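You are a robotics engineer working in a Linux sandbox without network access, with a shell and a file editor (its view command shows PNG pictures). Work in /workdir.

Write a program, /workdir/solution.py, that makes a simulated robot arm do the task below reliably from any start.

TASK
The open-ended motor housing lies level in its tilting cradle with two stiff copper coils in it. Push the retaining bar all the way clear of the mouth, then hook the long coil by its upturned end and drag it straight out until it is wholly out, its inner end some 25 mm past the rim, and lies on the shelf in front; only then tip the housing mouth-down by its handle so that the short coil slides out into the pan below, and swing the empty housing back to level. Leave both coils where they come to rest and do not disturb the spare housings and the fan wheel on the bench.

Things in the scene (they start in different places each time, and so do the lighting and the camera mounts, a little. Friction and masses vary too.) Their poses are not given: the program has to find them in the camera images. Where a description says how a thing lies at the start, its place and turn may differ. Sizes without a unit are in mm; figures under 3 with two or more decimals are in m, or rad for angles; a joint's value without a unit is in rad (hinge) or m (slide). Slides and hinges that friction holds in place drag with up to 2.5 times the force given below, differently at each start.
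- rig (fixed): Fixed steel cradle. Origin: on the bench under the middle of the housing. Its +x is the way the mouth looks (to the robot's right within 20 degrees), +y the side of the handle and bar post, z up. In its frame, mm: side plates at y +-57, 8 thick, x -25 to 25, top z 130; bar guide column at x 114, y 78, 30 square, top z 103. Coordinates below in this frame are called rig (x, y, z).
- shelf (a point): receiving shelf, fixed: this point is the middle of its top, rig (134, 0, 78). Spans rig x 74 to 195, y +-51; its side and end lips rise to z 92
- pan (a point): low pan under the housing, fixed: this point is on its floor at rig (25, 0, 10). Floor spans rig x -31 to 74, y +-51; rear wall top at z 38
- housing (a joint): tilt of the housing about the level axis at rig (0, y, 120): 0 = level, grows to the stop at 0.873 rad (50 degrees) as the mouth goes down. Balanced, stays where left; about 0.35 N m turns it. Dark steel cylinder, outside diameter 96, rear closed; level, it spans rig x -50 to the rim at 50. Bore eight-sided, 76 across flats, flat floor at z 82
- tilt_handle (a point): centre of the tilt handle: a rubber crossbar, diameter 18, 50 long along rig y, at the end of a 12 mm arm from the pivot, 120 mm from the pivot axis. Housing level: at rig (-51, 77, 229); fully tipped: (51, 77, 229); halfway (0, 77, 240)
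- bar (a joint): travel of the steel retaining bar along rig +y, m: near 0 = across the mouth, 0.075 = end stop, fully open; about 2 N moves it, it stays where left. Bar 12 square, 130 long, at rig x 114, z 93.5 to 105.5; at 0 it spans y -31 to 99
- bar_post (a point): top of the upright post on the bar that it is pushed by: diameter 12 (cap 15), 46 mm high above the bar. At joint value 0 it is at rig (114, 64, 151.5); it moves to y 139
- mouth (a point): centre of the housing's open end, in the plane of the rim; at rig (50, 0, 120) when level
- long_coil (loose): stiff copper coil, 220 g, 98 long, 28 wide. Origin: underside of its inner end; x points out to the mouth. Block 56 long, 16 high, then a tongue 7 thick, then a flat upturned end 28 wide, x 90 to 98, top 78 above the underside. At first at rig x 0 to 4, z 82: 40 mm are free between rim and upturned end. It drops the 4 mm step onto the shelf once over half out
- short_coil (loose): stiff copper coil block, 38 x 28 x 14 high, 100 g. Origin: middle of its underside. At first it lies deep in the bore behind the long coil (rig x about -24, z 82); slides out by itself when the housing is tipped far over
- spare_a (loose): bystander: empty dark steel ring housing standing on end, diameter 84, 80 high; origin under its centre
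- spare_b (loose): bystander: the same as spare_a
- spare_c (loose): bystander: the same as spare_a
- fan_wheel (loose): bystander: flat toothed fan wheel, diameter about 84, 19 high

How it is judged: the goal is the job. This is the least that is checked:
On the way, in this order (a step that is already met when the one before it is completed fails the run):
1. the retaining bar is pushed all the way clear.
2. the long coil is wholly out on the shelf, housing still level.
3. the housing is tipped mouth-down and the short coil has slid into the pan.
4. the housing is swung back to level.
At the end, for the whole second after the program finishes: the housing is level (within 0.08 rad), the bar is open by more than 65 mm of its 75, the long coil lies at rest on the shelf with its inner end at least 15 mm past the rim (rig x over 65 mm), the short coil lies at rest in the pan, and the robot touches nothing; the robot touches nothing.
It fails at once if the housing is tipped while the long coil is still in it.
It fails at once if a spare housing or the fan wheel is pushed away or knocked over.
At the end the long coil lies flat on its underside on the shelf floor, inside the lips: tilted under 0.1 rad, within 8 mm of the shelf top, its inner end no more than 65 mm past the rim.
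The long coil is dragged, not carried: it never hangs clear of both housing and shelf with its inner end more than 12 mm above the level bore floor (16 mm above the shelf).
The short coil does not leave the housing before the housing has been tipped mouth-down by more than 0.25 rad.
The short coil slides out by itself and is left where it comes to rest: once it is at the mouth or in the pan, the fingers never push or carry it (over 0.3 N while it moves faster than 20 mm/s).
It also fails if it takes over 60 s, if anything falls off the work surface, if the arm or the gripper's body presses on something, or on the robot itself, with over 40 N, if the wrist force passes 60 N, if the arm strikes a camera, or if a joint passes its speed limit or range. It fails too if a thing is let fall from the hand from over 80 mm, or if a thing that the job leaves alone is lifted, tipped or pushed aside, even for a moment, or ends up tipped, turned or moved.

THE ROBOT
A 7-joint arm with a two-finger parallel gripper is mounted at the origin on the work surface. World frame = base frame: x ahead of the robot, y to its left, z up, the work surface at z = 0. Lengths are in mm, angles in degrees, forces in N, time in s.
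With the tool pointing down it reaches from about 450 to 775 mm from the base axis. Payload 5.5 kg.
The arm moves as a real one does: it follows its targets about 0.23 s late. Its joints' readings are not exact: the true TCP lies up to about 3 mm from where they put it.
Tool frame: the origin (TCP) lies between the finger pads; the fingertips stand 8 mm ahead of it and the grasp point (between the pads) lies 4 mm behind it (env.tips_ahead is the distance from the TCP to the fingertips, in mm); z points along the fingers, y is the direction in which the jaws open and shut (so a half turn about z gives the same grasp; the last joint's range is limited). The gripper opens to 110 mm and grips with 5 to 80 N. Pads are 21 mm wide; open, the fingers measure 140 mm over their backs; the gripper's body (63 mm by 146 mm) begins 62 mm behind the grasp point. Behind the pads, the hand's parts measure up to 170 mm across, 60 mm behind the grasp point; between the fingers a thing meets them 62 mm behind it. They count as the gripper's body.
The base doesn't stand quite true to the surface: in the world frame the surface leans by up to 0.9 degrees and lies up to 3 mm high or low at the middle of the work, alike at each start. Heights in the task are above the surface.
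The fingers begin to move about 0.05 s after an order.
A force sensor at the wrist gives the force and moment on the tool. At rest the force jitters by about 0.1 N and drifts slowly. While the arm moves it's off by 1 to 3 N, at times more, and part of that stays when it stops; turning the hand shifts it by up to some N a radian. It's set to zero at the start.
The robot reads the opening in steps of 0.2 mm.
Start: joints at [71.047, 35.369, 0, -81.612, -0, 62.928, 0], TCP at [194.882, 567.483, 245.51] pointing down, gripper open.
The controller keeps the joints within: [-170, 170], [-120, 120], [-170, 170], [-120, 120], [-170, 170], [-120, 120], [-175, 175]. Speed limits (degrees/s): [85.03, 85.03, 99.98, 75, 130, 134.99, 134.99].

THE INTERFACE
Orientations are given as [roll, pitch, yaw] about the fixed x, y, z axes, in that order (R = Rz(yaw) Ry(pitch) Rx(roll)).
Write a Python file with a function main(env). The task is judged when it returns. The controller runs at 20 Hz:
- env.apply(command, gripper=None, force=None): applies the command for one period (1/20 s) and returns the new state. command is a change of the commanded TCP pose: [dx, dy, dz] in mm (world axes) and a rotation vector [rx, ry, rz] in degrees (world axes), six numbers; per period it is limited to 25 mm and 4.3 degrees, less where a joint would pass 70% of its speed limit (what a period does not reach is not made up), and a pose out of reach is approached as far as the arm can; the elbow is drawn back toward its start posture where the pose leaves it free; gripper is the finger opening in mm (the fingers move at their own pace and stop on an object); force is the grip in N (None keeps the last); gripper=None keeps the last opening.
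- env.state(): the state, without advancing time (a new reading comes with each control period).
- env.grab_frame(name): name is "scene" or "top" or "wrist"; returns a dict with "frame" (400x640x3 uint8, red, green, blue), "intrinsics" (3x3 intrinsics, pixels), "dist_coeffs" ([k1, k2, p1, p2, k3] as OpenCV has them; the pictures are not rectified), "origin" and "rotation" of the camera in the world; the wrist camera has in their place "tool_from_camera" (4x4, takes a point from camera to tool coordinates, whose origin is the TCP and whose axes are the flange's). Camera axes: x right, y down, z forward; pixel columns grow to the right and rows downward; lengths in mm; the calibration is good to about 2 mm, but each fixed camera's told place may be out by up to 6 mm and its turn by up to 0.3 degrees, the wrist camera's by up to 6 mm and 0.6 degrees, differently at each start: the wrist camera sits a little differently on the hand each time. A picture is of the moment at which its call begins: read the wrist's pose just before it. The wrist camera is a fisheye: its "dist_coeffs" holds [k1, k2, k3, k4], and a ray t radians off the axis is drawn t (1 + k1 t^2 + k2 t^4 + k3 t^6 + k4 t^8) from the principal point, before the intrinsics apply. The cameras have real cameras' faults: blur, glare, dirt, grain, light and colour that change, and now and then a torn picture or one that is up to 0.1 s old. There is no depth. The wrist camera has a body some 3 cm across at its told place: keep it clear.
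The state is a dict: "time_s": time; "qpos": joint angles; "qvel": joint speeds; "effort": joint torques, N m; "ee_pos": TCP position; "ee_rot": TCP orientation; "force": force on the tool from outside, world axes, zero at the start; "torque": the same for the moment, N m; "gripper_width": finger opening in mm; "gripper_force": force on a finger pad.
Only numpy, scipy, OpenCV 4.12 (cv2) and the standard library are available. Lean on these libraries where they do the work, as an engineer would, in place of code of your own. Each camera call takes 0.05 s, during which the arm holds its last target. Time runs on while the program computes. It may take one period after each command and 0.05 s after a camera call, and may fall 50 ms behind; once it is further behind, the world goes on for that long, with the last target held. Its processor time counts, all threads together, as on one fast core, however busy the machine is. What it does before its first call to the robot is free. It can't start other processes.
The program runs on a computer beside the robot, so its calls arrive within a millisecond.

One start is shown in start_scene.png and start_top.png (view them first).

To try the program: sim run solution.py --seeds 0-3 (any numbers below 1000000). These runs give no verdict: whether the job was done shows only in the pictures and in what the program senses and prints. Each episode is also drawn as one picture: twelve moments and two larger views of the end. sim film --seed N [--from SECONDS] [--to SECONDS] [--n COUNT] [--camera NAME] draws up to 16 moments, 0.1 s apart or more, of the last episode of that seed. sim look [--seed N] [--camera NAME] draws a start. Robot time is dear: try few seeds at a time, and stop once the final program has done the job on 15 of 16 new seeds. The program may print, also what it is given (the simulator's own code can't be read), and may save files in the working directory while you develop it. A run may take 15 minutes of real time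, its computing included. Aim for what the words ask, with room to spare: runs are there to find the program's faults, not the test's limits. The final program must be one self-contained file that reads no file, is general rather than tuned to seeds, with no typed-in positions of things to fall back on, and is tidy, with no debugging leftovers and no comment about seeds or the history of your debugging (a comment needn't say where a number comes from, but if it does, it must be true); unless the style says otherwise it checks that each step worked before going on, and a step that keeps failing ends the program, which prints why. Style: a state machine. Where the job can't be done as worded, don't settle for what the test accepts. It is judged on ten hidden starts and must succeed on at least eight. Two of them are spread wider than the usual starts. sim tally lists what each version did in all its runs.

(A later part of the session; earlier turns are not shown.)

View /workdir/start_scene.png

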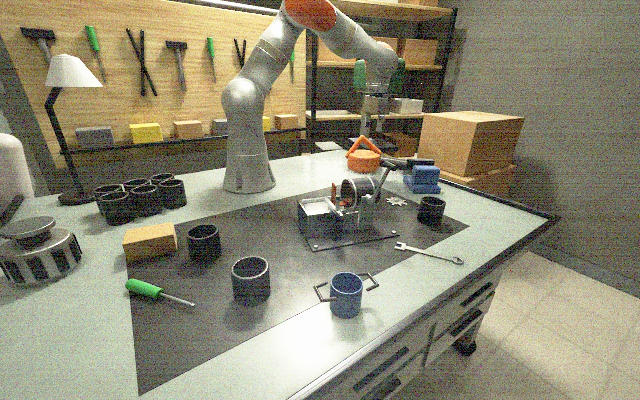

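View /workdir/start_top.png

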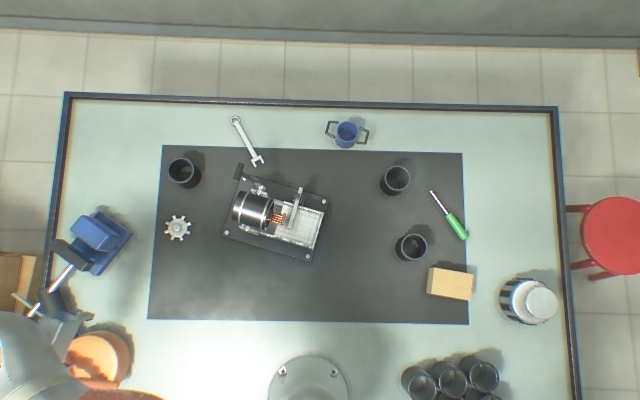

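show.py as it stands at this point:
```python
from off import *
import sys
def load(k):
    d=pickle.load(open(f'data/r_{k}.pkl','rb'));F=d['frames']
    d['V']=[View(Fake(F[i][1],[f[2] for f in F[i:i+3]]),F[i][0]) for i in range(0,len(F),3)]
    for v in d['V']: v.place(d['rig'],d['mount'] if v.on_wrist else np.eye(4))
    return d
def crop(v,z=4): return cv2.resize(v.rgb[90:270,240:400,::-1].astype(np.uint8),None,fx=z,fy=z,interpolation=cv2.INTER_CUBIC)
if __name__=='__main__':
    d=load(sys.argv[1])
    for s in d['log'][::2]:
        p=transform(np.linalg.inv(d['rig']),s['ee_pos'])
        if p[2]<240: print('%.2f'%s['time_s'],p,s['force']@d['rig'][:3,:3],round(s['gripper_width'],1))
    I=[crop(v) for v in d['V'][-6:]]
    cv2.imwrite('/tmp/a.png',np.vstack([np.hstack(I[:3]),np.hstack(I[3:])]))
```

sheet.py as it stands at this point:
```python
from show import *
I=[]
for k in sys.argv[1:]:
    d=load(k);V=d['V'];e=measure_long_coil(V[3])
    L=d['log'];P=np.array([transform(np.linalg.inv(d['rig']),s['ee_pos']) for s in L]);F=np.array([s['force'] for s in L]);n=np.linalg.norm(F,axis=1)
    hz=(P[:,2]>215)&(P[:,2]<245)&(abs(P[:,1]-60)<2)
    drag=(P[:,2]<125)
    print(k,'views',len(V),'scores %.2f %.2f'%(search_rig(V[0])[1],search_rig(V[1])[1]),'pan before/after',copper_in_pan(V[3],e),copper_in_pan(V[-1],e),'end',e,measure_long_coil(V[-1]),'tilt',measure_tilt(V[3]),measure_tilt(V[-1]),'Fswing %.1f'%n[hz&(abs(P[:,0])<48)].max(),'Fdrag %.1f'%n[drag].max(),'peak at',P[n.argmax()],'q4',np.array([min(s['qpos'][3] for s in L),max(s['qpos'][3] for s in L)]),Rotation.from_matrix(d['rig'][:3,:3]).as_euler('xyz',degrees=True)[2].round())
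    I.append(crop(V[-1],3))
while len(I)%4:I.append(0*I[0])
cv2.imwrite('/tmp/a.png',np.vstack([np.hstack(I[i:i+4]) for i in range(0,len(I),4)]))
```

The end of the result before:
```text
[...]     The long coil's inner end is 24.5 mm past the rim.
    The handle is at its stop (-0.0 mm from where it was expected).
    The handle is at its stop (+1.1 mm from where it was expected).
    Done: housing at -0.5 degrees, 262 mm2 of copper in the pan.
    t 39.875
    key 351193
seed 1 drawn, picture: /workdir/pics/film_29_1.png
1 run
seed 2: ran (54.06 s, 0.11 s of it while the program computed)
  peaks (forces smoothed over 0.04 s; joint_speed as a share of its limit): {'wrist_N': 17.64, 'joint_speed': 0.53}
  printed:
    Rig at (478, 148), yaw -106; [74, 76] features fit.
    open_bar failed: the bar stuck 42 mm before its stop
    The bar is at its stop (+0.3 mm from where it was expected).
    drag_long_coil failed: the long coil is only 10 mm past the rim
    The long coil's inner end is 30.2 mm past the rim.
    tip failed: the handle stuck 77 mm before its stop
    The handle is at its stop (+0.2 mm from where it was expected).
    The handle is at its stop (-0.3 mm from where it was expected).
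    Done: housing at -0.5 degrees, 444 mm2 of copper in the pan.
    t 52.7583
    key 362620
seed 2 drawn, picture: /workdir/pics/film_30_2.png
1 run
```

```bash
cd /workdir; sed -n 1,125p solution.py; sed -n '/^class Job/,$p' solution.py; awk 'length>100' solution.py
```

```text
"""Empty the motor housing: open the bar, drag the long coil out, tip the short one out.

The rig is found roughly by the top camera and then measured from two wrist-camera
views a quarter turn apart, which also corrects the wrist camera's mounting.  Every
move is planned in the rig's frame.  Units: mm, degrees, N, s.
"""
from collections import Counter

import cv2
import numpy as np
from scipy.ndimage import gaussian_filter1d
from scipy.optimize import least_squares
from scipy.spatial.transform import Rotation

cv2.setNumThreads(1)

# ---- The rig, in its own frame -------------------------------------------------------
PIVOT_Z = 120.0
RIM_X = 50.0
SHELF_Z = 78.0
HOUSING_RADIUS = 48.0
RING_X = (-28.0, 38.5)                  # bright bands round the housing
LIP_X, LIP_Y, LIP_Z = 201.0, 57.0, 92.0  # outer top edge of the shelf's lips
BOLT_Z = 13.0
BOLTS = np.array([(x, y, BOLT_Z) for x in (-80.0, 191.0) for y in (-80.0, 106.0)])
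POST_X, POST_Y, POST_RADIUS, BAR_TRAVEL = 114.0, 64.0, 6.0, 75.0
HANDLE_REACH, HANDLE_RADIUS = 120.0, 9.0
HANDLE_SWING = 50.7                     # the handle's x runs from minus this to plus this
COIL_HOOK_X = 90.0                      # from the long coil's inner end to its upturned end
COIL_LENGTH = 98.0
COIL_TOP_Z, COIL_HOOK_Z = 94.0, 156.0   # tops of its block and upturned end, on the shelf
COIL_GOAL_X = 77.0                      # where its inner end is to lie

# ---- Where the rig is searched for, in the world -------------------------------------
SEARCH_AREA = ((360.0, 780.0), (-360.0, 360.0))
RIG_YAW, RIG_YAW_SPAN = -90.0, 34.0     # the mouth looks roughly to the robot's right

# ---- The robot -----------------------------------------------------------------------
PERIOD = 0.05
SHOULDER = np.array([0.0, 0.0, 360.0])
UPPER_ARM, FOREARM, WRIST_TO_TCP = 420.0, 400.0, 275.0
WRIST_RANGE = (440.0, 770.0)            # comfortable distances from shoulder to wrist
MAX_LEAN = 12.0
PAD_HALF_WIDTH = 10.5
CAMERA_OFFSET = 82.0                    # from the tool axis to the wrist camera
HAND_ROW = 235                          # the hand hides the wrist picture below this row
JAWS_ALONG_X, JAWS_ALONG_Y = -90.0, 180.0   # hand yaw in the rig's frame
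CLEAR_Z = 285.0                         # TCP height that clears the whole rig
MOUTH_CLEAR_Z = 195.0                   # the same in front of the mouth
BUMP_FORCE = 15.0                       # ends a free move
JAM_FORCE = 26.0                        # ends a push
STOP_FORCE = 8.0                        # rise in force that marks an end stop
PAN_VIEW_X = 180.0                      # from here the camera sees shelf and pan

TRIES = 3
LAST_START = 52.0                       # no state begins later than this
LAST_TIP = 43.0                         # leaves time to swing the housing back


class StepFailed(Exception):
    """A step did not do what it was meant to."""


# ---- Geometry ------------------------------------------------------------------------
def pose(position, angles):
    """4x4 pose from a position and roll, pitch, yaw."""
    matrix = np.eye(4)
    matrix[:3, :3] = Rotation.from_euler("xyz", angles, degrees=True).as_matrix()
    matrix[:3, 3] = position
    return matrix


def transform(matrix, points):
    return np.asarray(points, float) @ matrix[:3, :3].T + matrix[:3, 3]


def ease(count):
    """Shares of a move, 0 to 1 in `count` steps, starting and ending at rest."""
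    return (1 - np.cos(np.linspace(0, np.pi, count + 1))) / 2


def plane_grid(xs, ys, z):
    """Points of a level plane, indexed [x, y]."""
    x, y = np.meshgrid(xs, ys, indexing="ij")
    return np.stack([x, y, np.full(x.shape, z)], -1)


def ring_points(angles):
    """Points on both bands of the level housing, and the bands' tangents there."""
    sin, cos = np.sin(np.radians(angles)), np.cos(np.radians(angles))
    points = [np.c_[0 * sin + x, HOUSING_RADIUS * sin, PIVOT_Z + HOUSING_RADIUS * cos]
              for x in RING_X]
    return np.vstack(points), np.tile(np.c_[0 * sin, cos, -sin], (len(RING_X), 1))


def lip_points(step):
    """Points on the outer edge of the shelf's lips, and the outward normals there."""
    rows = [(x, -LIP_Y, LIP_Z, 0, -1, 0) for x in np.arange(LIP_X - 6, 85, -step)]
    rows += [(x, LIP_Y, LIP_Z, 0, 1, 0) for x in np.arange(LIP_X - 6, 138, -step)]
    rows += [(LIP_X, y, LIP_Z, 1, 0, 0) for y in np.arange(-48, 49, step)]
    rows = np.array(rows, float)
    return rows[:, :3], rows[:, 3:]


# ---- Vision --------------------------------------------------------------------------
class View:
    """A picture taken with the arm at rest, and the camera that took it."""

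    def __init__(self, env, name):
        state = env.state()
        shots = [env.grab_frame(name) for _ in range(3)]
        shot = shots[0]
        # The median of three frames drops a torn one and lessens the grain.
        a, b, c = (s["frame"] for s in shots)
        self.rgb = np.maximum(np.minimum(a, b), np.minimum(np.maximum(a, b), c)).astype(np.float32)
        self.gray = self.rgb.mean(axis=2)
        self.intrinsics = np.asarray(shot["intrinsics"], float)
        self.distortion = np.asarray(shot["dist_coeffs"], float)
        self.on_wrist = name == "wrist"
        if self.on_wrist:
            self.camera = pose(state["ee_pos"], state["ee_rot"]) @ shot["tool_from_camera"]
        else:
            self.camera = pose(shot["origin"], shot["rotation"])

    def place(self, rig, mount):
class Job:
    """State machine: each state does one step, checks it and returns the next state.

    A state that raises StepFailed is tried again, up to TRIES times in all.
    """

    BAR_OPENING = 40.0
    HANDLE_OPENING = 32.0
    HANDLE_SLACK = HANDLE_OPENING / 2 - HANDLE_RADIUS
    HANDLE_Y = 59.0             # on the crossbar, beside the arm that carries it
    STOP_TOLERANCE = 6.0        # a stop felt earlier than this is a jam
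    COIL_AREA = 40              # mm2 of copper that count as the short coil

    def __init__(self, env):
        self.env = env
        self.arm = Arm(env)
        self.guess = None
        self.rig = self.mount = None
        self.post_y = POST_Y + 4
        self.drag_extra = 0.0
        self.coil_end = None
        self.handle_x = -HANDLE_SWING
        self.straddling = False
        self.tips = 0

    def run(self):
        state, failures = self.search, Counter()
        while state is not None:
            name = state.__name__
            if self.env.state()["time_s"] > (LAST_TIP if state == self.tip else LAST_START):
                return self.give_up(f"no time left for {name}")
            try:
                state = state()
            except StepFailed as problem:
                print(f"{name} failed: {problem}")
                failures[name] += 1
                if failures[name] >= TRIES:
                    return self.give_up(f"{name} keeps failing")
                self.withdraw()

    def give_up(self, reason):
        print(f"Giving up: {reason}.")
        self.withdraw()

    def withdraw(self):
        self.straddling = False
        try:
            self.arm.rise(CLEAR_Z)
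        except StepFailed as problem:
            print(f"Could not withdraw: {problem}")

    def look(self, x, y, yaw):
        """A wrist view with the camera above (x, y) of the working frame."""
        offset = CAMERA_OFFSET * np.array([np.cos(np.radians(yaw)), np.sin(np.radians(yaw))])
        self.arm.rise(CLEAR_Z)
        self.arm.opening = 110.0
        self.arm.move((x + offset[0], y + offset[1], CLEAR_Z), yaw, speed=400.0)
        self.arm.wait(0.15)
        view = View(self.env, "wrist")
        return view if self.rig is None else view.place(self.rig, self.mount)

    def take_guess(self, guess):
        self.guess = guess
        self.arm.frame = pose((guess[0], guess[1], 0), (0, 0, guess[2]))

    def handle_path(self, direction):
        """TCP path for pushing the handle along x with the trailing pad.

        It arches more than the handle's own arc, so that the pad's friction on the rubber
        helps the swing near both ends, where it would otherwise tend to wedge it.
        """
        def path(x):
            handle = np.clip(x - direction * self.HANDLE_SLACK, -HANDLE_SWING - 4, HANDLE_SWING + 4)
            z = PIVOT_Z + np.sqrt(HANDLE_REACH ** 2 - handle ** 2)
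            return np.array([x, self.HANDLE_Y, z - 1.0 - 7.0 * (handle / HANDLE_SWING) ** 2])
        return path

    def swing(self, direction):
        """Swing the housing to its stop: +1 mouth-down, -1 level."""
        arm, path = self.arm, self.handle_path(direction)
        if not self.straddling:
            grip = path(self.handle_x)
            arm.opening = self.HANDLE_OPENING
            arm.move((*grip[:2], CLEAR_Z - 10), JAWS_ALONG_X)
            arm.move(grip, speed=90.0)
            self.straddling = True
        stop = direction * (HANDLE_SWING + self.HANDLE_SLACK)
        reached = arm.push(path, stop, axis=0, back_off=6.0)
        self.handle_x = np.clip(arm.goal()[0], -HANDLE_SWING, HANDLE_SWING)
        self.check_stop("handle", reached, stop)

    def check_stop(self, thing, reached, stop):
        if reached is None:
            raise StepFailed(f"the {thing}'s stop was not felt")
        short_by = np.sign(stop) * (stop - reached)
        if short_by > self.STOP_TOLERANCE:
            raise StepFailed(f"the {thing} stuck {short_by:.0f} mm before its stop")
        print(f"The {thing} is at its stop ({-short_by:+.1f} mm from where it was expected).")

    # The states, in order.

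    def search(self):
        """Choose where the wrist camera looks first; glare may blind the top camera."""
        guess, score = search_rig(View(self.env, "top"))
        self.arm.rise(CLEAR_Z + 20)
        self.take_guess(guess if score > 0.4 else np.r_[np.mean(SEARCH_AREA, axis=1), RIG_YAW])
        return self.locate

    def locate(self):
        """Measure the rig's pose and the wrist camera's mounting."""
        for _ in range(3):
            first = self.look(70, 25, JAWS_ALONG_X)
            guess, score = search_rig(first)
            if score < 0.35:
                self.take_guess(self.guess + (0, -np.copysign(80, self.guess[1]), 0))
                raise StepFailed(f"the wrist camera does not see the rig (score {score:.2f})")
            moved = np.linalg.norm(guess[:2] - self.guess[:2])
            self.take_guess(guess)
            if moved < 30:
                break
        second = self.look(90, 0, JAWS_ALONG_Y)
        rig, mount, agreeing = fit_rig([first, second], self.guess)
        if min(agreeing) < 30:
            raise StepFailed(f"only {agreeing} features fit the rig's model")
        print(f"Rig at ({rig[0, 3]:.0f}, {rig[1, 3]:.0f}), yaw {self.guess[2]:.0f}; "
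              f"{agreeing} features fit.")
        self.rig, self.mount, self.arm.frame = rig, mount, rig
        return self.open_bar

    def open_bar(self):
        """Straddle the post and push it with one pad to the bar's end stop."""
        arm, z = self.arm, 134.0
        slack = self.BAR_OPENING / 2 - POST_RADIUS
        stop = POST_Y + BAR_TRAVEL + slack
        arm.opening = self.BAR_OPENING
        arm.move((POST_X, self.post_y, 178.0), JAWS_ALONG_Y)
        arm.move((POST_X, self.post_y, z), speed=90.0)
        reached = arm.push(lambda y: np.array([POST_X, y, z]), stop, axis=1, back_off=slack)
        self.post_y = np.clip(arm.goal()[1], self.post_y, POST_Y + BAR_TRAVEL)
        self.check_stop("bar", reached, stop)
        return self.drag_long_coil

    def drag_long_coil(self):
        """Lower the shut fingers behind the upturned end and draw it along the shelf."""
        arm, z = self.arm, 118.0
        start = RIM_X + 21.0
        end = COIL_GOAL_X + COIL_HOOK_X - PAD_HALF_WIDTH + self.drag_extra
        arm.rise(MOUTH_CLEAR_Z)
        arm.wait(0.1)
        arm.opening = 2.0
        arm.move((start, 0, MOUTH_CLEAR_Z), JAWS_ALONG_Y)
        arm.move((start, 0, z), speed=100.0)
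        arm.move((end, 0, z), speed=55.0)
        arm.move((end - 10, 0, z), settle=False)
        self.coil_end = measure_long_coil(self.look(PAN_VIEW_X, 0, JAWS_ALONG_Y))
        if self.coil_end is None:
            self.coil_end = measure_long_coil(self.look(PAN_VIEW_X - 80, 0, JAWS_ALONG_Y))
        if self.coil_end is None:
            raise StepFailed("the long coil is not seen on the shelf")
        if self.coil_end < COIL_GOAL_X - 8:
            self.drag_extra = min(self.drag_extra + COIL_GOAL_X - self.coil_end, 10.0)
            raise StepFailed(f"the long coil is only {self.coil_end - RIM_X:.0f} mm past the rim")
        print(f"The long coil's inner end is {self.coil_end - RIM_X:.1f} mm past the rim.")
        return self.tip

    def tip(self):
        """Tip the housing fully and give the short coil time to slide out."""
        self.swing(+1)
        self.tips += 1
        self.arm.wait(1.0)
        return self.level

    def level(self):
        self.swing(-1)
        self.withdraw()
        return self.inspect

    def inspect(self):
        """See that the housing is level and the short coil lies in the pan."""
        view = self.look(PAN_VIEW_X, 0, JAWS_ALONG_Y)
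        tilt = measure_tilt(view)
        if abs(tilt) > 3.0:
            raise StepFailed(f"the housing looks tipped by {tilt:.1f} degrees")
        area = copper_in_pan(view, self.coil_end)
        for shift in (70, -60):     # other viewpoints show other strips of the pan
            if area < self.COIL_AREA:
                view = self.look(PAN_VIEW_X + shift, 0, JAWS_ALONG_Y)
                area = copper_in_pan(view, self.coil_end)
        if area >= self.COIL_AREA:
            print(f"Done: housing at {tilt:.1f} degrees, {area} mm2 of copper in the pan.")
            return None
        if self.tips >= 2:
            return self.give_up("the short coil is not seen in the pan")
        print("The short coil is not seen in the pan.")
        return self.tip


def main(env):
    Job(env).run()
```

```bash
cd /workdir; sim run solution.py --seeds 100-107 | grep -v drawn
```

```text
seed 100: ran (39.05 s, 0.15 s of it while the program computed)
  peaks (forces smoothed over 0.04 s; joint_speed as a share of its limit): {'wrist_N': 16.66, 'joint_speed': 0.54}
  printed:
    Rig at (537, 97), yaw -110; [73, 76] features fit.
    The bar is at its stop (+0.1 mm from where it was expected).
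    The long coil's inner end is 22.4 mm past the rim.
    The handle is at its stop (-0.0 mm from where it was expected).
    The handle is at its stop (-0.5 mm from where it was expected).
    Done: housing at -0.5 degrees, 144 mm2 of copper in the pan.
seed 101: ran (39.19 s, 0.14 s of it while the program computed)
  peaks (forces smoothed over 0.04 s; joint_speed as a share of its limit): {'wrist_N': 16.18, 'joint_speed': 0.54}
  printed:
    Rig at (553, 170), yaw -86; [75, 78] features fit.
    The bar is at its stop (-1.0 mm from where it was expected).
    The long coil's inner end is 21.9 mm past the rim.
    The handle is at its stop (-0.0 mm from where it was expected).
    The handle is at its stop (+1.0 mm from where it was expected).
    Done: housing at -0.5 degrees, 205 mm2 of copper in the pan.
seed 102: ran (39.06 s, 0.11 s of it while the program computed)
  peaks (forces smoothed over 0.04 s; joint_speed as a share of its limit): {'wrist_N': 19.85, 'joint_speed': 0.54}
  printed:
    Rig at (602, 62), yaw -98; [77, 77] features fit.
    The bar is at its stop (-0.9 mm from where it was expected).
    The long coil's inner end is 23.7 mm past the rim.
    The handle is at its stop (-0.1 mm from where it was expected).
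    The handle is at its stop (-0.8 mm from where it was expected).
    Done: housing at 0.0 degrees, 336 mm2 of copper in the pan.
seed 103: ran (39.03 s, 0.13 s of it while the program computed)
  peaks (forces smoothed over 0.04 s; joint_speed as a share of its limit): {'wrist_N': 18.68, 'joint_speed': 0.55}
  printed:
    Rig at (411, 162), yaw -76; [73, 72] features fit.
    The bar is at its stop (-0.0 mm from where it was expected).
    The long coil's inner end is 21.9 mm past the rim.
    The handle is at its stop (-0.5 mm from where it was expected).
    The handle is at its stop (+1.6 mm from where it was expected).
    Done: housing at 0.0 degrees, 229 mm2 of copper in the pan.
seed 104: ran (47.17 s, 0.12 s of it while the program computed)
  peaks (forces smoothed over 0.04 s; joint_speed as a share of its limit): {'wrist_N': 16.91, 'joint_speed': 0.53}
  printed:
    Rig at (522, 149), yaw -104; [75, 77] features fit.
    The bar is at its stop (-0.1 mm from where it was expected).
    drag_long_coil failed: the long coil is only 18 mm past the rim
    The long coil's inner end is 33.4 mm past the rim.
    The handle is at its stop (+0.1 mm from where it was expected).
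    The handle is at its stop (+0.3 mm from where it was expected).
    Done: housing at -0.5 degrees, 646 mm2 of copper in the pan.
seed 105: ran (39.1 s, 0.15 s of it while the program computed)
  peaks (forces smoothed over 0.04 s; joint_speed as a share of its limit): {'wrist_N': 19.33, 'joint_speed': 0.53}
  printed:
    Rig at (520, 194), yaw -88; [75, 70] features fit.
    The bar is at its stop (-0.6 mm from where it was expected).
    The long coil's inner end is 24.2 mm past the rim.
    The handle is at its stop (+0.3 mm from where it was expected).
    The handle is at its stop (+0.9 mm from where it was expected).
    Done: housing at 0.0 degrees, 308 mm2 of copper in the pan.
seed 106: ran (38.85 s, 0.1 s of it while the program computed)
  peaks (forces smoothed over 0.04 s; joint_speed as a share of its limit): {'wrist_N': 21.14, 'joint_speed': 0.55}
  printed:
    Rig at (474, 115), yaw -92; [75, 77] features fit.
    The bar is at its stop (-0.5 mm from where it was expected).
    The long coil's inner end is 22.6 mm past the rim.
    The handle is at its stop (-1.4 mm from where it was expected).
    The handle is at its stop (+1.3 mm from where it was expected).
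    Done: housing at 0.0 degrees, 272 mm2 of copper in the pan.
seed 107: ran (40.18 s, 0.13 s of it while the program computed)
  peaks (forces smoothed over 0.04 s; joint_speed as a share of its limit): {'wrist_N': 18.37, 'joint_speed': 0.58}
  printed:
    Rig at (485, 5), yaw -80; [66, 75] features fit.
    The bar is at its stop (-0.8 mm from where it was expected).
    The long coil's inner end is 23.6 mm past the rim.
    The handle is at its stop (-0.7 mm from where it was expected).
    The handle is at its stop (+1.9 mm from where it was expected).
    Done: housing at 0.0 degrees, 201 mm2 of copper in the pan.
8 run
```

```bash
cd /workdir; python3 - <<'E'
s=open('solution.py').read()
a=s.index("        self.coil_end = measure_long_coil(self.look(PAN_VIEW_X, 0");b=s.index('        print(f"The long coil\'s inner')
s=s[:a]+'''        # A glint on the upturned end makes the coil read short, so a second view may overrule.
        least, readings = COIL_GOAL_X - 8, []
        for x in (PAN_VIEW_X, PAN_VIEW_X - 100):
            reading = measure_long_coil(self.look(x, 0, JAWS_ALONG_Y))
            if reading is not None:
                readings.append(reading)
                if reading >= least:
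                    break
        if not readings:
            raise StepFailed("the long coil is not seen on the shelf")
        self.coil_end = max(readings)
        if self.coil_end < least:
            self.drag_extra = min(self.drag_extra + COIL_GOAL_X - self.coil_end, 10.0)
            raise StepFailed(f"the long coil is only {self.coil_end - RIM_X:.0f} mm past the rim")
'''+s[b:]
open('solution.py','w').write(s)
E
cat solution.py rec.txt > dev.py; sim run dev.py --seeds 104 | tee /tmp/o; python3 - <<'E'
from show import *
import re
d=load(re.search(r'key (\d+)',open('/tmp/o').read())[1]);I=[]
for v in d['V'][3:]:
    g=plane_grid(np.arange(50,215,.25),np.arange(-25,25,.25),94.)
    im=np.clip(v.sample(v.rgb,g),0,255).astype(np.uint8).transpose(1,0,2)[...,::-1].copy()
    xs,c=shelf_copper(v);print(measure_long_coil(v))
    cv2.polylines(im,[np.c_[(xs-50)*4,180-150*c/c.max()].astype(np.int32)],False,(0,160,0))
    for x in (77,133,v.along_ray(175,156,94)): cv2.line(im,(int((x-50)*4),0),(int((x-50)*4),200),(255,0,0))
    I.append(im)
cv2.imwrite('/tmp/a.png',np.vstack(I))
E
```

View /tmp/a.png

```text
seed 104: ran (40.28 s, 0.12 s of it while the program computed)
  peaks (forces smoothed over 0.04 s; joint_speed as a share of its limit): {'wrist_N': 18.17, 'joint_speed': 0.53}
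  printed:
    Rig at (522, 149), yaw -104; [75, 77] features fit.
    The bar is at its stop (+0.1 mm from where it was expected).
    The long coil's inner end is 23.2 mm past the rim.
    The handle is at its stop (+0.1 mm from where it was expected).
    The handle is at its stop (+0.4 mm from where it was expected).
    Done: housing at -0.5 degrees, 302 mm2 of copper in the pan.
    t 38.975
    key 384788
seed 104 drawn, picture: /workdir/pics/film_39_104.png
1 run
68.21713838681433
73.19600435395824
70.85442947741018
```

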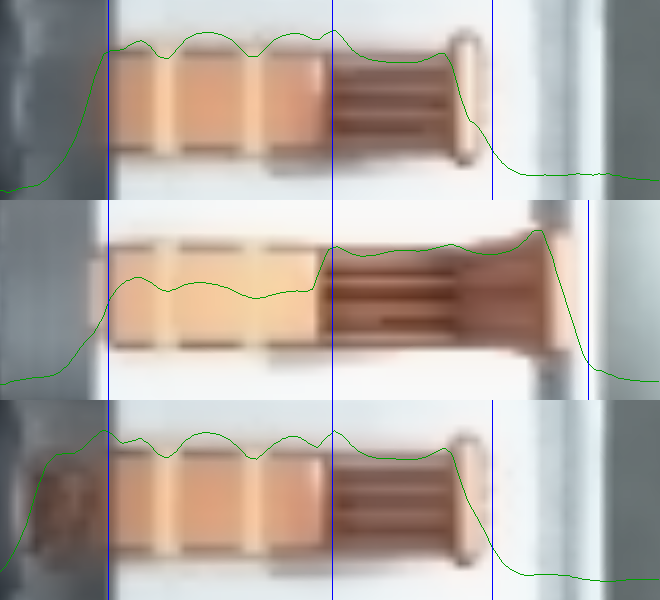

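```bash
cd /workdir; sim run solution.py --seeds 200-207 > /tmp/r1; sim run solution.py --seeds 208-215 > /tmp/r2; cat /tmp/r1 /tmp/r2 | sed 's/(forces smoothed.*limit)//; s/ mm from where it was expected//'
```

```text
seed 200: ran (40.13 s, 0.12 s of it while the program computed)
  peaks : {'wrist_N': 16.78, 'joint_speed': 0.53}
  printed:
    Rig at (507, 183), yaw -102; [73, 77] features fit.
    The bar is at its stop (+0.1).
    The long coil's inner end is 22.1 mm past the rim.
    The handle is at its stop (+0.2).
    The handle is at its stop (+0.6).
    Done: housing at -1.0 degrees, 69 mm2 of copper in the pan.
seed 201: ran (39.59 s, 0.19 s of it while the program computed)
  peaks : {'wrist_N': 15.28, 'joint_speed': 0.55}
  printed:
    Rig at (557, 13), yaw -86; [67, 76] features fit.
    The bar is at its stop (-0.2).
    The long coil's inner end is 23.0 mm past the rim.
    The handle is at its stop (-1.8).
    The handle is at its stop (+0.5).
    Done: housing at 0.0 degrees, 217 mm2 of copper in the pan.
seed 202: ran (39.18 s, 0.17 s of it while the program computed)
  peaks : {'wrist_N': 18.03, 'joint_speed': 0.56}
  printed:
    Rig at (478, 100), yaw -82; [73, 79] features fit.
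    The bar is at its stop (-1.1).
    The long coil's inner end is 21.8 mm past the rim.
    The handle is at its stop (-0.1).
    The handle is at its stop (+0.4).
    Done: housing at 0.0 degrees, 79 mm2 of copper in the pan.
seed 203: ran (39.53 s, 0.17 s of it while the program computed)
  peaks : {'wrist_N': 18.32, 'joint_speed': 0.54}
  printed:
    Rig at (606, 6), yaw -102; [73, 74] features fit.
    The bar is at its stop (-0.7).
    The long coil's inner end is 23.0 mm past the rim.
    The handle is at its stop (-0.7).
    The handle is at its stop (-0.3).
    Done: housing at 0.0 degrees, 258 mm2 of copper in the pan.
seed 204: ran (39.83 s, 0.13 s of it while the program computed)
  peaks : {'wrist_N': 19.6, 'joint_speed': 0.54}
  printed:
    Rig at (582, 39), yaw -102; [76, 75] features fit.
    The bar is at its stop (-0.6).
    The long coil's inner end is 23.6 mm past the rim.
    The handle is at its stop (+0.0).
    The handle is at its stop (+1.1).
    Done: housing at 0.0 degrees, 304 mm2 of copper in the pan.
seed 205: ran (41.43 s, 0.13 s of it while the program computed)
  peaks : {'wrist_N': 19.33, 'joint_speed': 0.55}
  printed:
    Rig at (495, 6), yaw -102; [71, 76] features fit.
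    The bar is at its stop (+0.1).
    The long coil's inner end is 24.9 mm past the rim.
    The handle is at its stop (-0.3).
    The handle is at its stop (+1.5).
    Done: housing at 0.0 degrees, 160 mm2 of copper in the pan.
seed 206: ran (39.5 s, 0.1 s of it while the program computed)
  peaks : {'wrist_N': 16.92, 'joint_speed': 0.55}
  printed:
    Rig at (537, 62), yaw -96; [76, 77] features fit.
    The bar is at its stop (-0.8).
    The long coil's inner end is 23.2 mm past the rim.
    The handle is at its stop (+0.3).
    The handle is at its stop (+0.8).
    Done: housing at 0.0 degrees, 293 mm2 of copper in the pan.
seed 207: ran (39.47 s, 0.12 s of it while the program computed)
  peaks : {'wrist_N': 21.39, 'joint_speed': 0.55}
  printed:
    Rig at (520, 122), yaw -88; [77, 77] features fit.
    The bar is at its stop (-0.1).
    The long coil's inner end is 25.4 mm past the rim.
    The handle is at its stop (-0.8).
    The handle is at its stop (+1.9).
    Done: housing at 0.0 degrees, 198 mm2 of copper in the pan.
seed 200 drawn, picture: /workdir/pics/film_47_200.png
seed 201 drawn, picture: /workdir/pics/film_47_201.png
seed 202 drawn, picture: /workdir/pics/film_47_202.png
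seed 203 drawn, picture: /workdir/pics/film_47_203.png
seed 204 drawn, picture: /workdir/pics/film_47_204.png
seed 205 drawn, picture: /workdir/pics/film_47_205.png
seed 206 drawn, picture: /workdir/pics/film_47_206.png
seed 207 drawn, picture: /workdir/pics/film_47_207.png
8 run
seed 208: ran (38.88 s, 0.12 s of it while the program computed)
  peaks : {'wrist_N': 17.16, 'joint_speed': 0.54}
  printed:
    Rig at (542, 155), yaw -88; [75, 75] features fit.
    The bar is at its stop (-0.3).
    The long coil's inner end is 24.2 mm past the rim.
    The handle is at its stop (-1.3).
    The handle is at its stop (+0.5).
    Done: housing at 0.0 degrees, 347 mm2 of copper in the pan.
seed 209: ran (39.94 s, 0.14 s of it while the program computed)
  peaks : {'wrist_N': 15.46, 'joint_speed': 0.54}
  printed:
    Rig at (575, -20), yaw -110; [74, 76] features fit.
    The bar is at its stop (-0.6).
    The long coil's inner end is 23.6 mm past the rim.
    The handle is at its stop (+0.4).
    The handle is at its stop (+0.5).
    Done: housing at -0.5 degrees, 269 mm2 of copper in the pan.
seed 210: ran (39.63 s, 0.13 s of it while the program computed)
  peaks : {'wrist_N': 16.66, 'joint_speed': 0.55}
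  printed:
    Rig at (608, 166), yaw -86; [74, 77] features fit.
    The bar is at its stop (-1.0).
    The long coil's inner end is 21.4 mm past the rim.
    The handle is at its stop (+1.0).
    The handle is at its stop (+0.1).
    Done: housing at 0.0 degrees, 236 mm2 of copper in the pan.
seed 211: ran (39.62 s, 0.12 s of it while the program computed)
  peaks : {'wrist_N': 17.38, 'joint_speed': 0.57}
  printed:
    Rig at (515, 28), yaw -84; [77, 78] features fit.
    The bar is at its stop (-0.3).
    The long coil's inner end is 25.3 mm past the rim.
    The handle is at its stop (-0.8).
    The handle is at its stop (+0.6).
    Done: housing at -0.5 degrees, 359 mm2 of copper in the pan.
seed 212: ran (39.36 s, 0.11 s of it while the program computed)
  peaks : {'wrist_N': 16.81, 'joint_speed': 0.56}
  printed:
    Rig at (518, 104), yaw -80; [74, 76] features fit.
    The bar is at its stop (-1.2).
    The long coil's inner end is 24.5 mm past the rim.
    The handle is at its stop (+0.5).
    The handle is at its stop (+0.3).
    Done: housing at 0.0 degrees, 146 mm2 of copper in the pan.
seed 213: ran (39.61 s, 0.11 s of it while the program computed)
  peaks : {'wrist_N': 19.67, 'joint_speed': 0.55}
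  printed:
    Rig at (554, 35), yaw -94; [72, 73] features fit.
    The bar is at its stop (-0.3).
    The long coil's inner end is 24.1 mm past the rim.
    The handle is at its stop (-0.9).
    The handle is at its stop (+1.3).
    Done: housing at 0.5 degrees, 334 mm2 of copper in the pan.
seed 214: ran (40.32 s, 0.12 s of it while the program computed)
  peaks : {'wrist_N': 18.74, 'joint_speed': 0.56}
  printed:
    Rig at (519, 126), yaw -74; [75, 77] features fit.
    The bar is at its stop (-0.7).
    The long coil's inner end is 20.1 mm past the rim.
    The handle is at its stop (-1.5).
    The handle is at its stop (+1.4).
    Done: housing at 0.0 degrees, 125 mm2 of copper in the pan.
seed 215: ran (39.76 s, 0.11 s of it while the program computed)
  peaks : {'wrist_N': 18.03, 'joint_speed': 0.57}
  printed:
    Rig at (432, 80), yaw -76; [75, 75] features fit.
    The bar is at its stop (-0.5).
    The long coil's inner end is 26.3 mm past the rim.
    The handle is at its stop (-0.8).
    The handle is at its stop (+2.0).
    Done: housing at -0.5 degrees, 397 mm2 of copper in the pan.
seed 208 drawn, picture: /workdir/pics/film_55_208.png
seed 209 drawn, picture: /workdir/pics/film_55_209.png
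seed 210 drawn, picture: /workdir/pics/film_55_210.png
seed 211 drawn, picture: /workdir/pics/film_55_211.png
seed 212 drawn, picture: /workdir/pics/film_55_212.png
seed 213 drawn, picture: /workdir/pics/film_55_213.png
seed 214 drawn, picture: /workdir/pics/film_55_214.png
seed 215 drawn, picture: /workdir/pics/film_55_215.png
8 run
```

```bash
cd /workdir; python3 - <<'E'
import cv2,glob,numpy as np
F=sorted(glob.glob('pics/film_47_*')+glob.glob('pics/film_55_*'));A=[];B=[]
for f in F:
    im=cv2.imread(f)
    A.append(cv2.resize(im[840:960,240:360],None,fx=3.5,fy=3.5,interpolation=cv2.INTER_CUBIC))
    B.append(cv2.resize(np.hstack([im[70:200,30:270],im[520:650,930:1170]]),None,fx=1,fy=1))
cv2.imwrite('/tmp/a.png',np.vstack([np.hstack(A[i:i+4]) for i in range(0,16,4)]))
cv2.imwrite('/tmp/b.png',cv2.resize(np.vstack([np.hstack(B[i:i+2]) for i in range(0,16,2)]),None,fx=1.6,fy=1.6))
E
sim tally solution.py; rm -f dev.py dump.py dump2.py rect.py ba0.py vis.py
```

View /tmp/a.png

View /tmp/b.png

```text
version 1, dump.py: 12 runs, on seeds 0-11; peak wrist force 0 N, highest fall 0 mm, largest shift of a thing to be left alone 0 mm
version 2, dump2.py: 2 runs, on seeds 3-4; peak wrist force 1 N, highest fall 0 mm, largest shift of a thing to be left alone 0 mm
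version 3, dev.py: 1 runs, on seeds 3; peak wrist force 60 N, highest fall 0 mm, largest shift of a thing to be left alone 0 mm
version 4, dev.py: 1 runs, on seeds 3; peak wrist force 16 N, highest fall 13 mm, largest shift of a thing to be left alone 0 mm
version 5, dev.py: 4 runs, on seeds 7-10; peak wrist force 21 N, highest fall 19 mm, largest shift of a thing to be left alone 0 mm
version 6, dev.py: 3 runs, on seeds 0-1,11; peak wrist force 18 N, highest fall 23 mm, largest shift of a thing to be left alone 0 mm
version 7, dev.py: 5 runs, on seeds 0,20-23; peak wrist force 19 N, highest fall 22 mm, largest shift of a thing to be left alone 0 mm
version 8, dev.py: 1 runs, on seeds 1; peak wrist force 18 N, highest fall 20 mm, largest shift of a thing to be left alone 0 mm
version 9, dev.py: 1 runs, on seeds 2; peak wrist force 18 N, highest fall 18 mm, largest shift of a thing to be left alone 0 mm
version 10, solution.py: 8 runs, on seeds 100-107; peak wrist force 21 N, highest fall 24 mm, largest shift of a thing to be left alone 0 mm
version 11, dev.py: 1 runs, on seeds 104; peak wrist force 18 N, highest fall 24 mm, largest shift of a thing to be left alone 0 mm
version 12, solution.py as it stands: 16 runs, on seeds 200-215; peak wrist force 21 N, highest fall 26 mm, largest shift of a thing to be left alone 0 mm
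```

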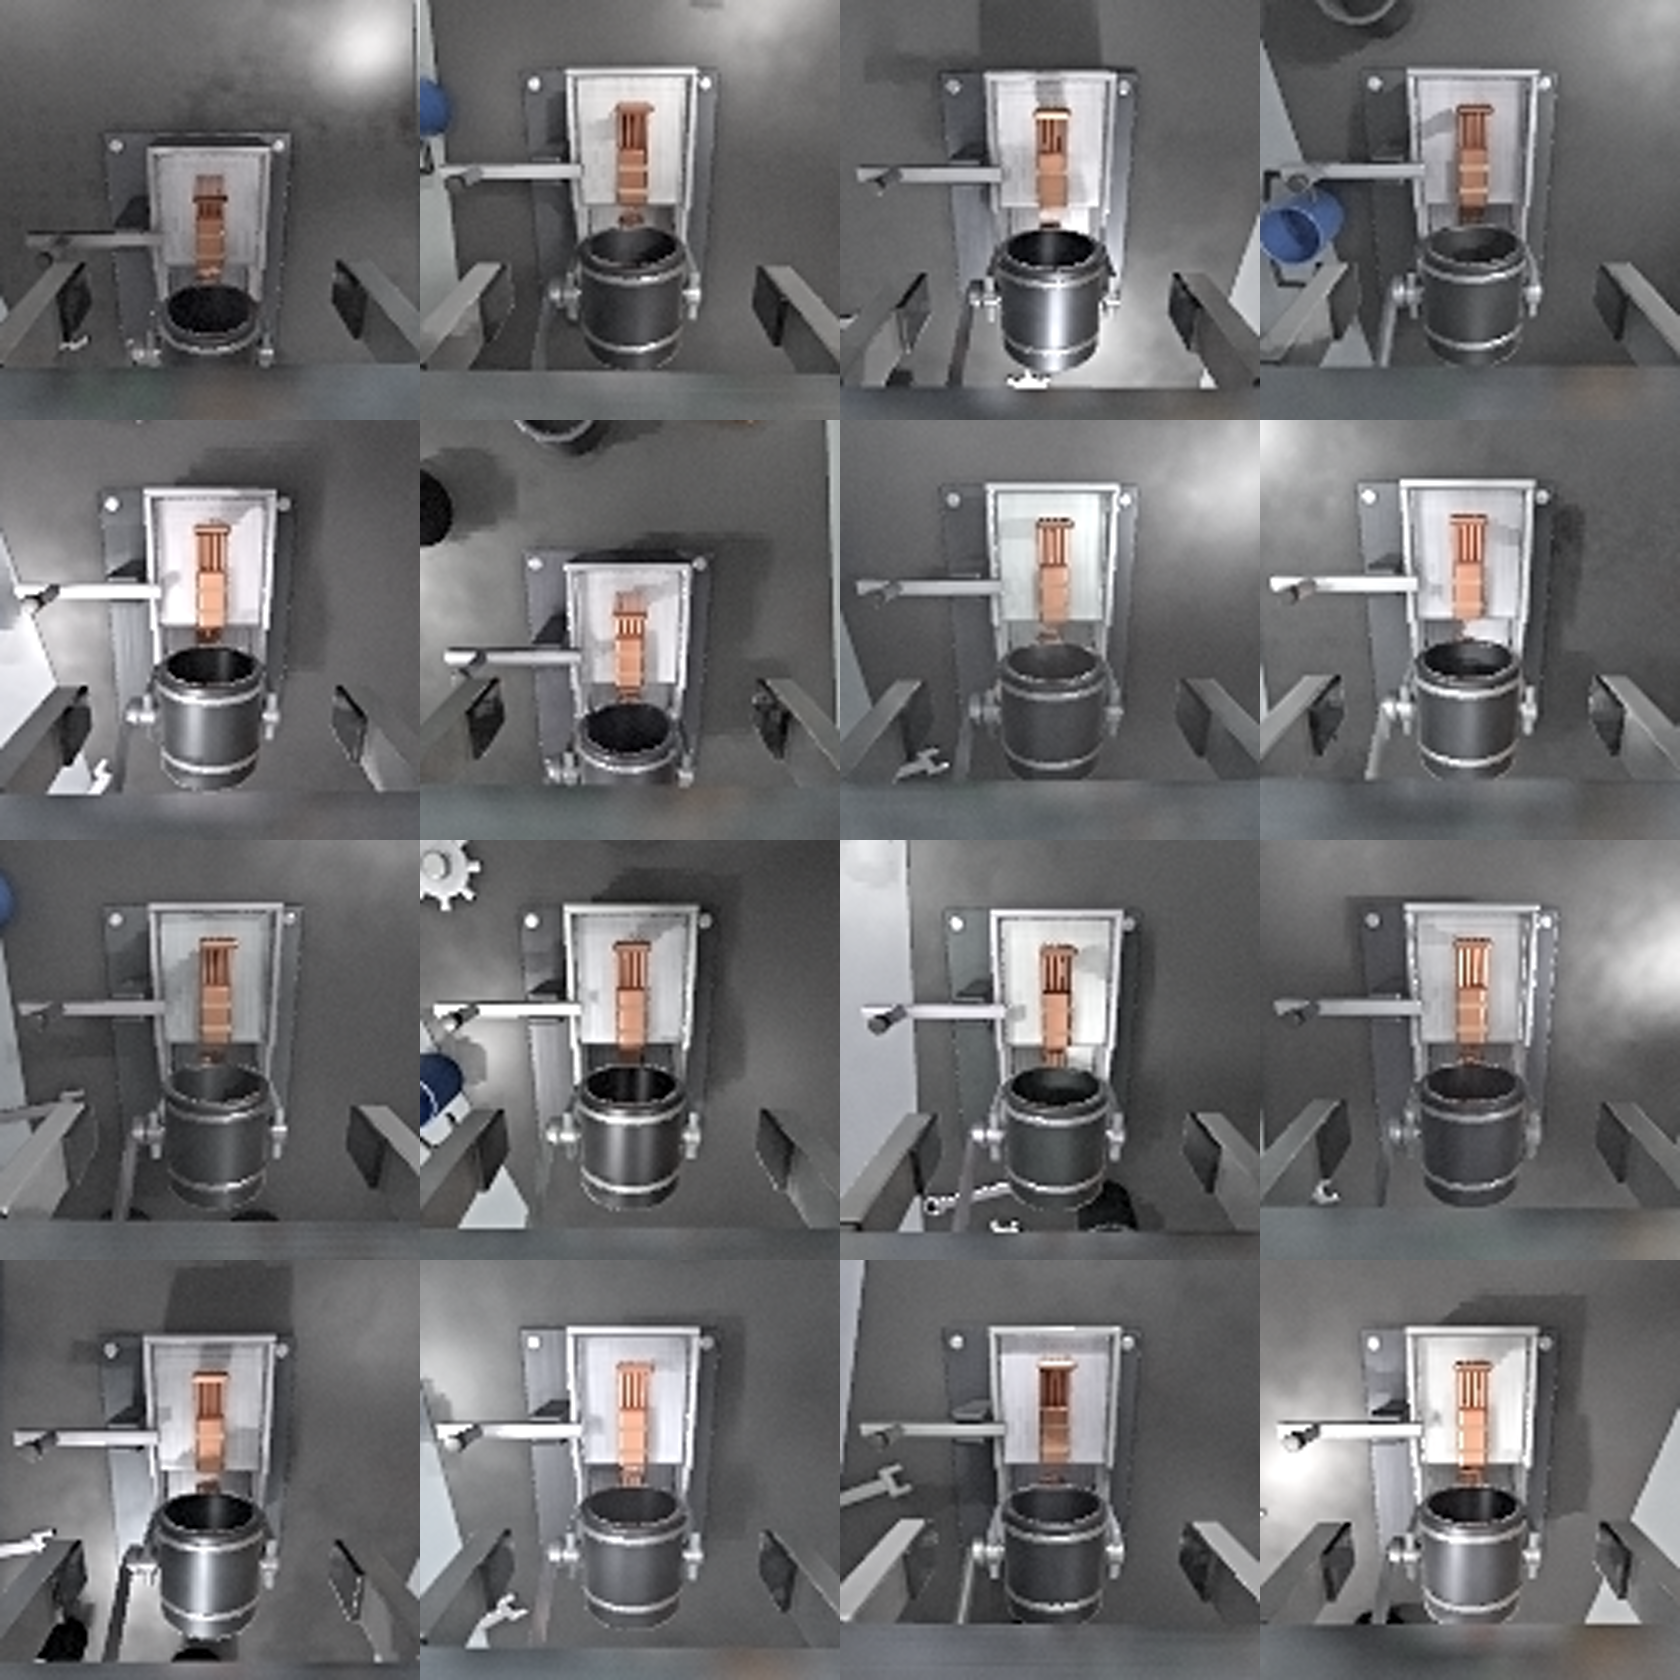

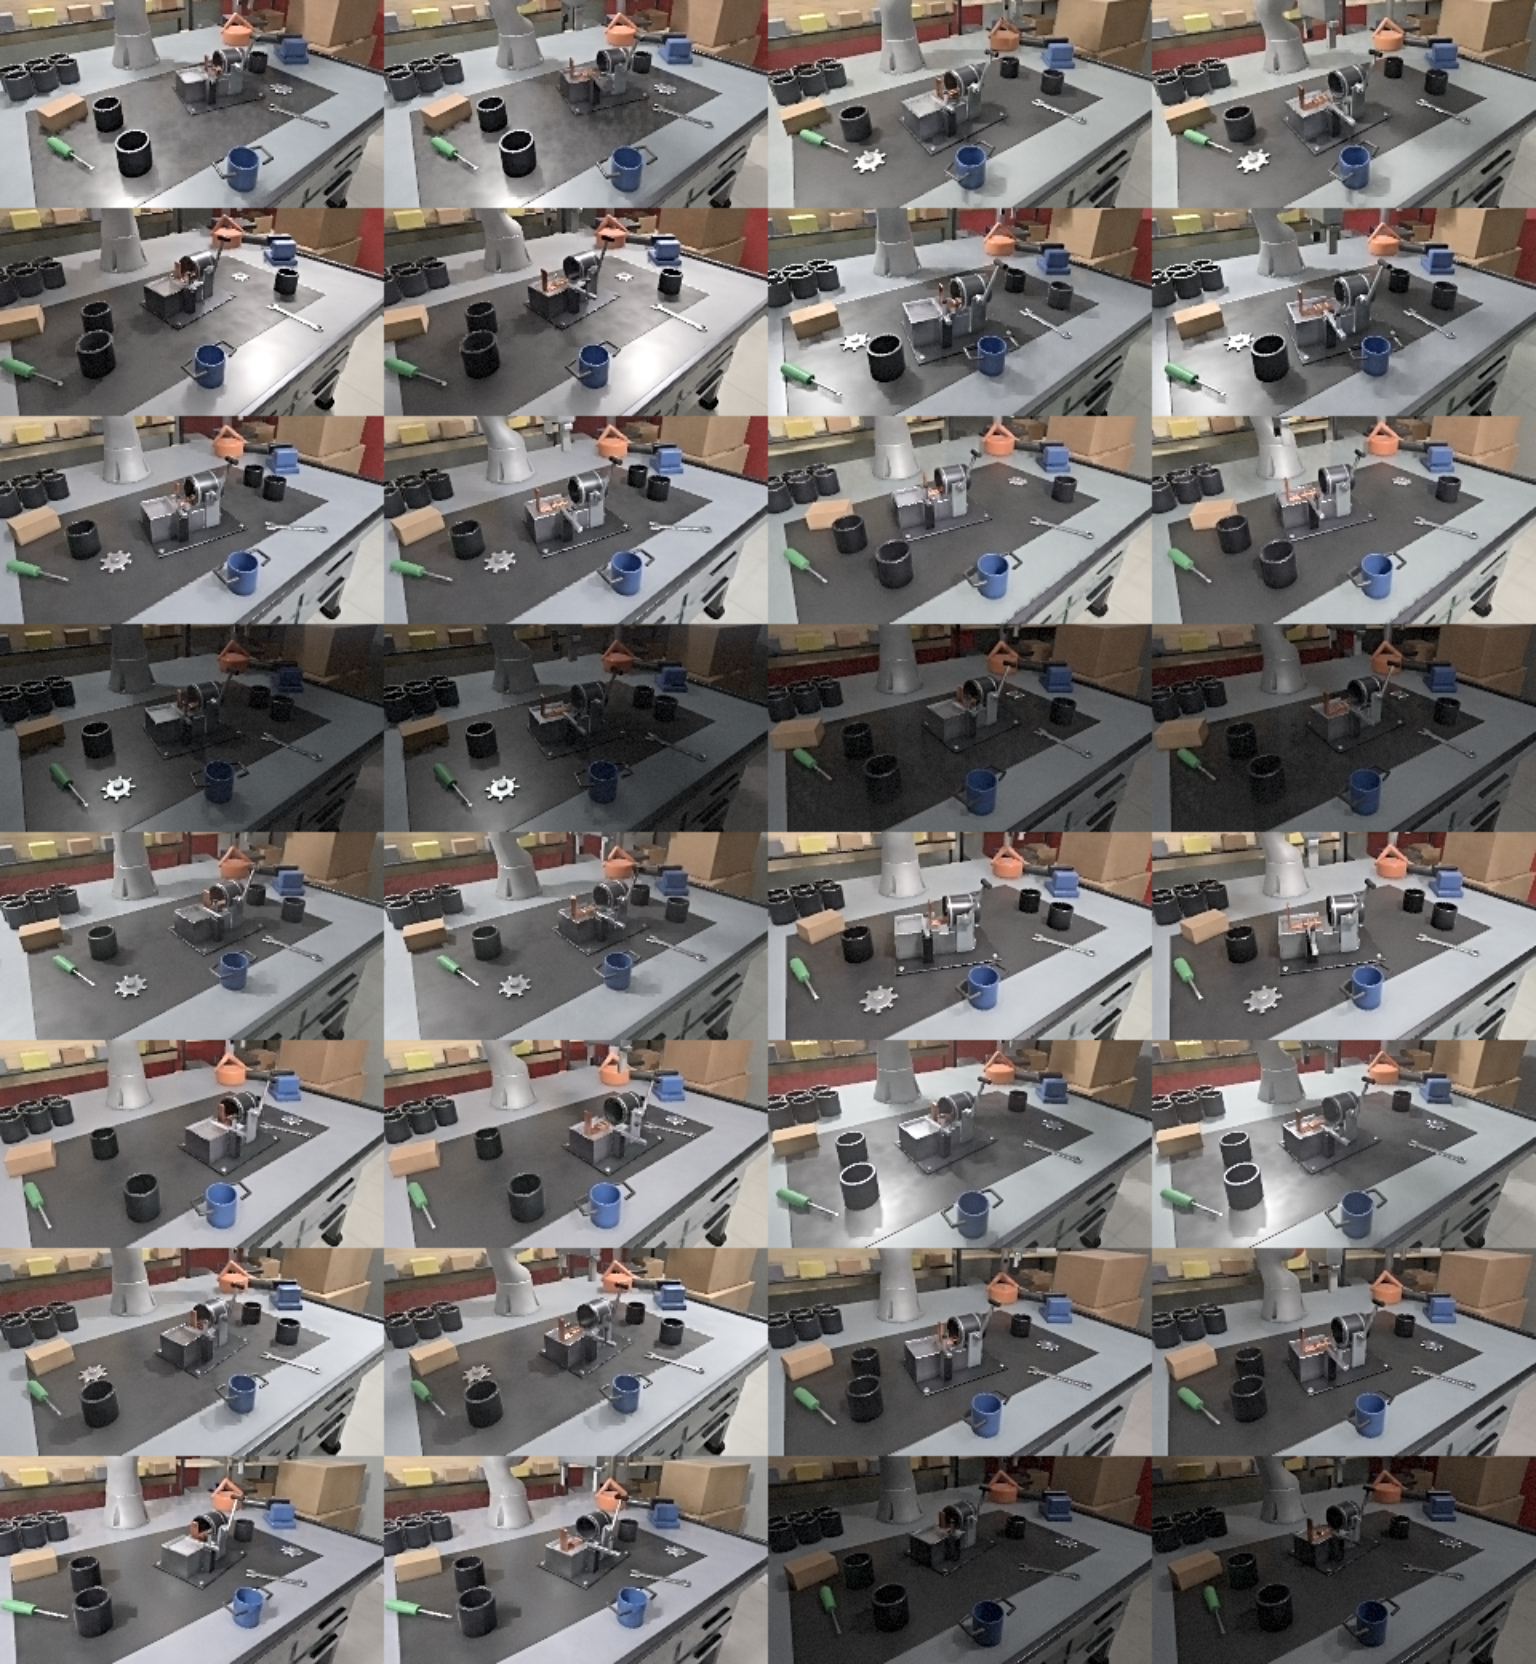

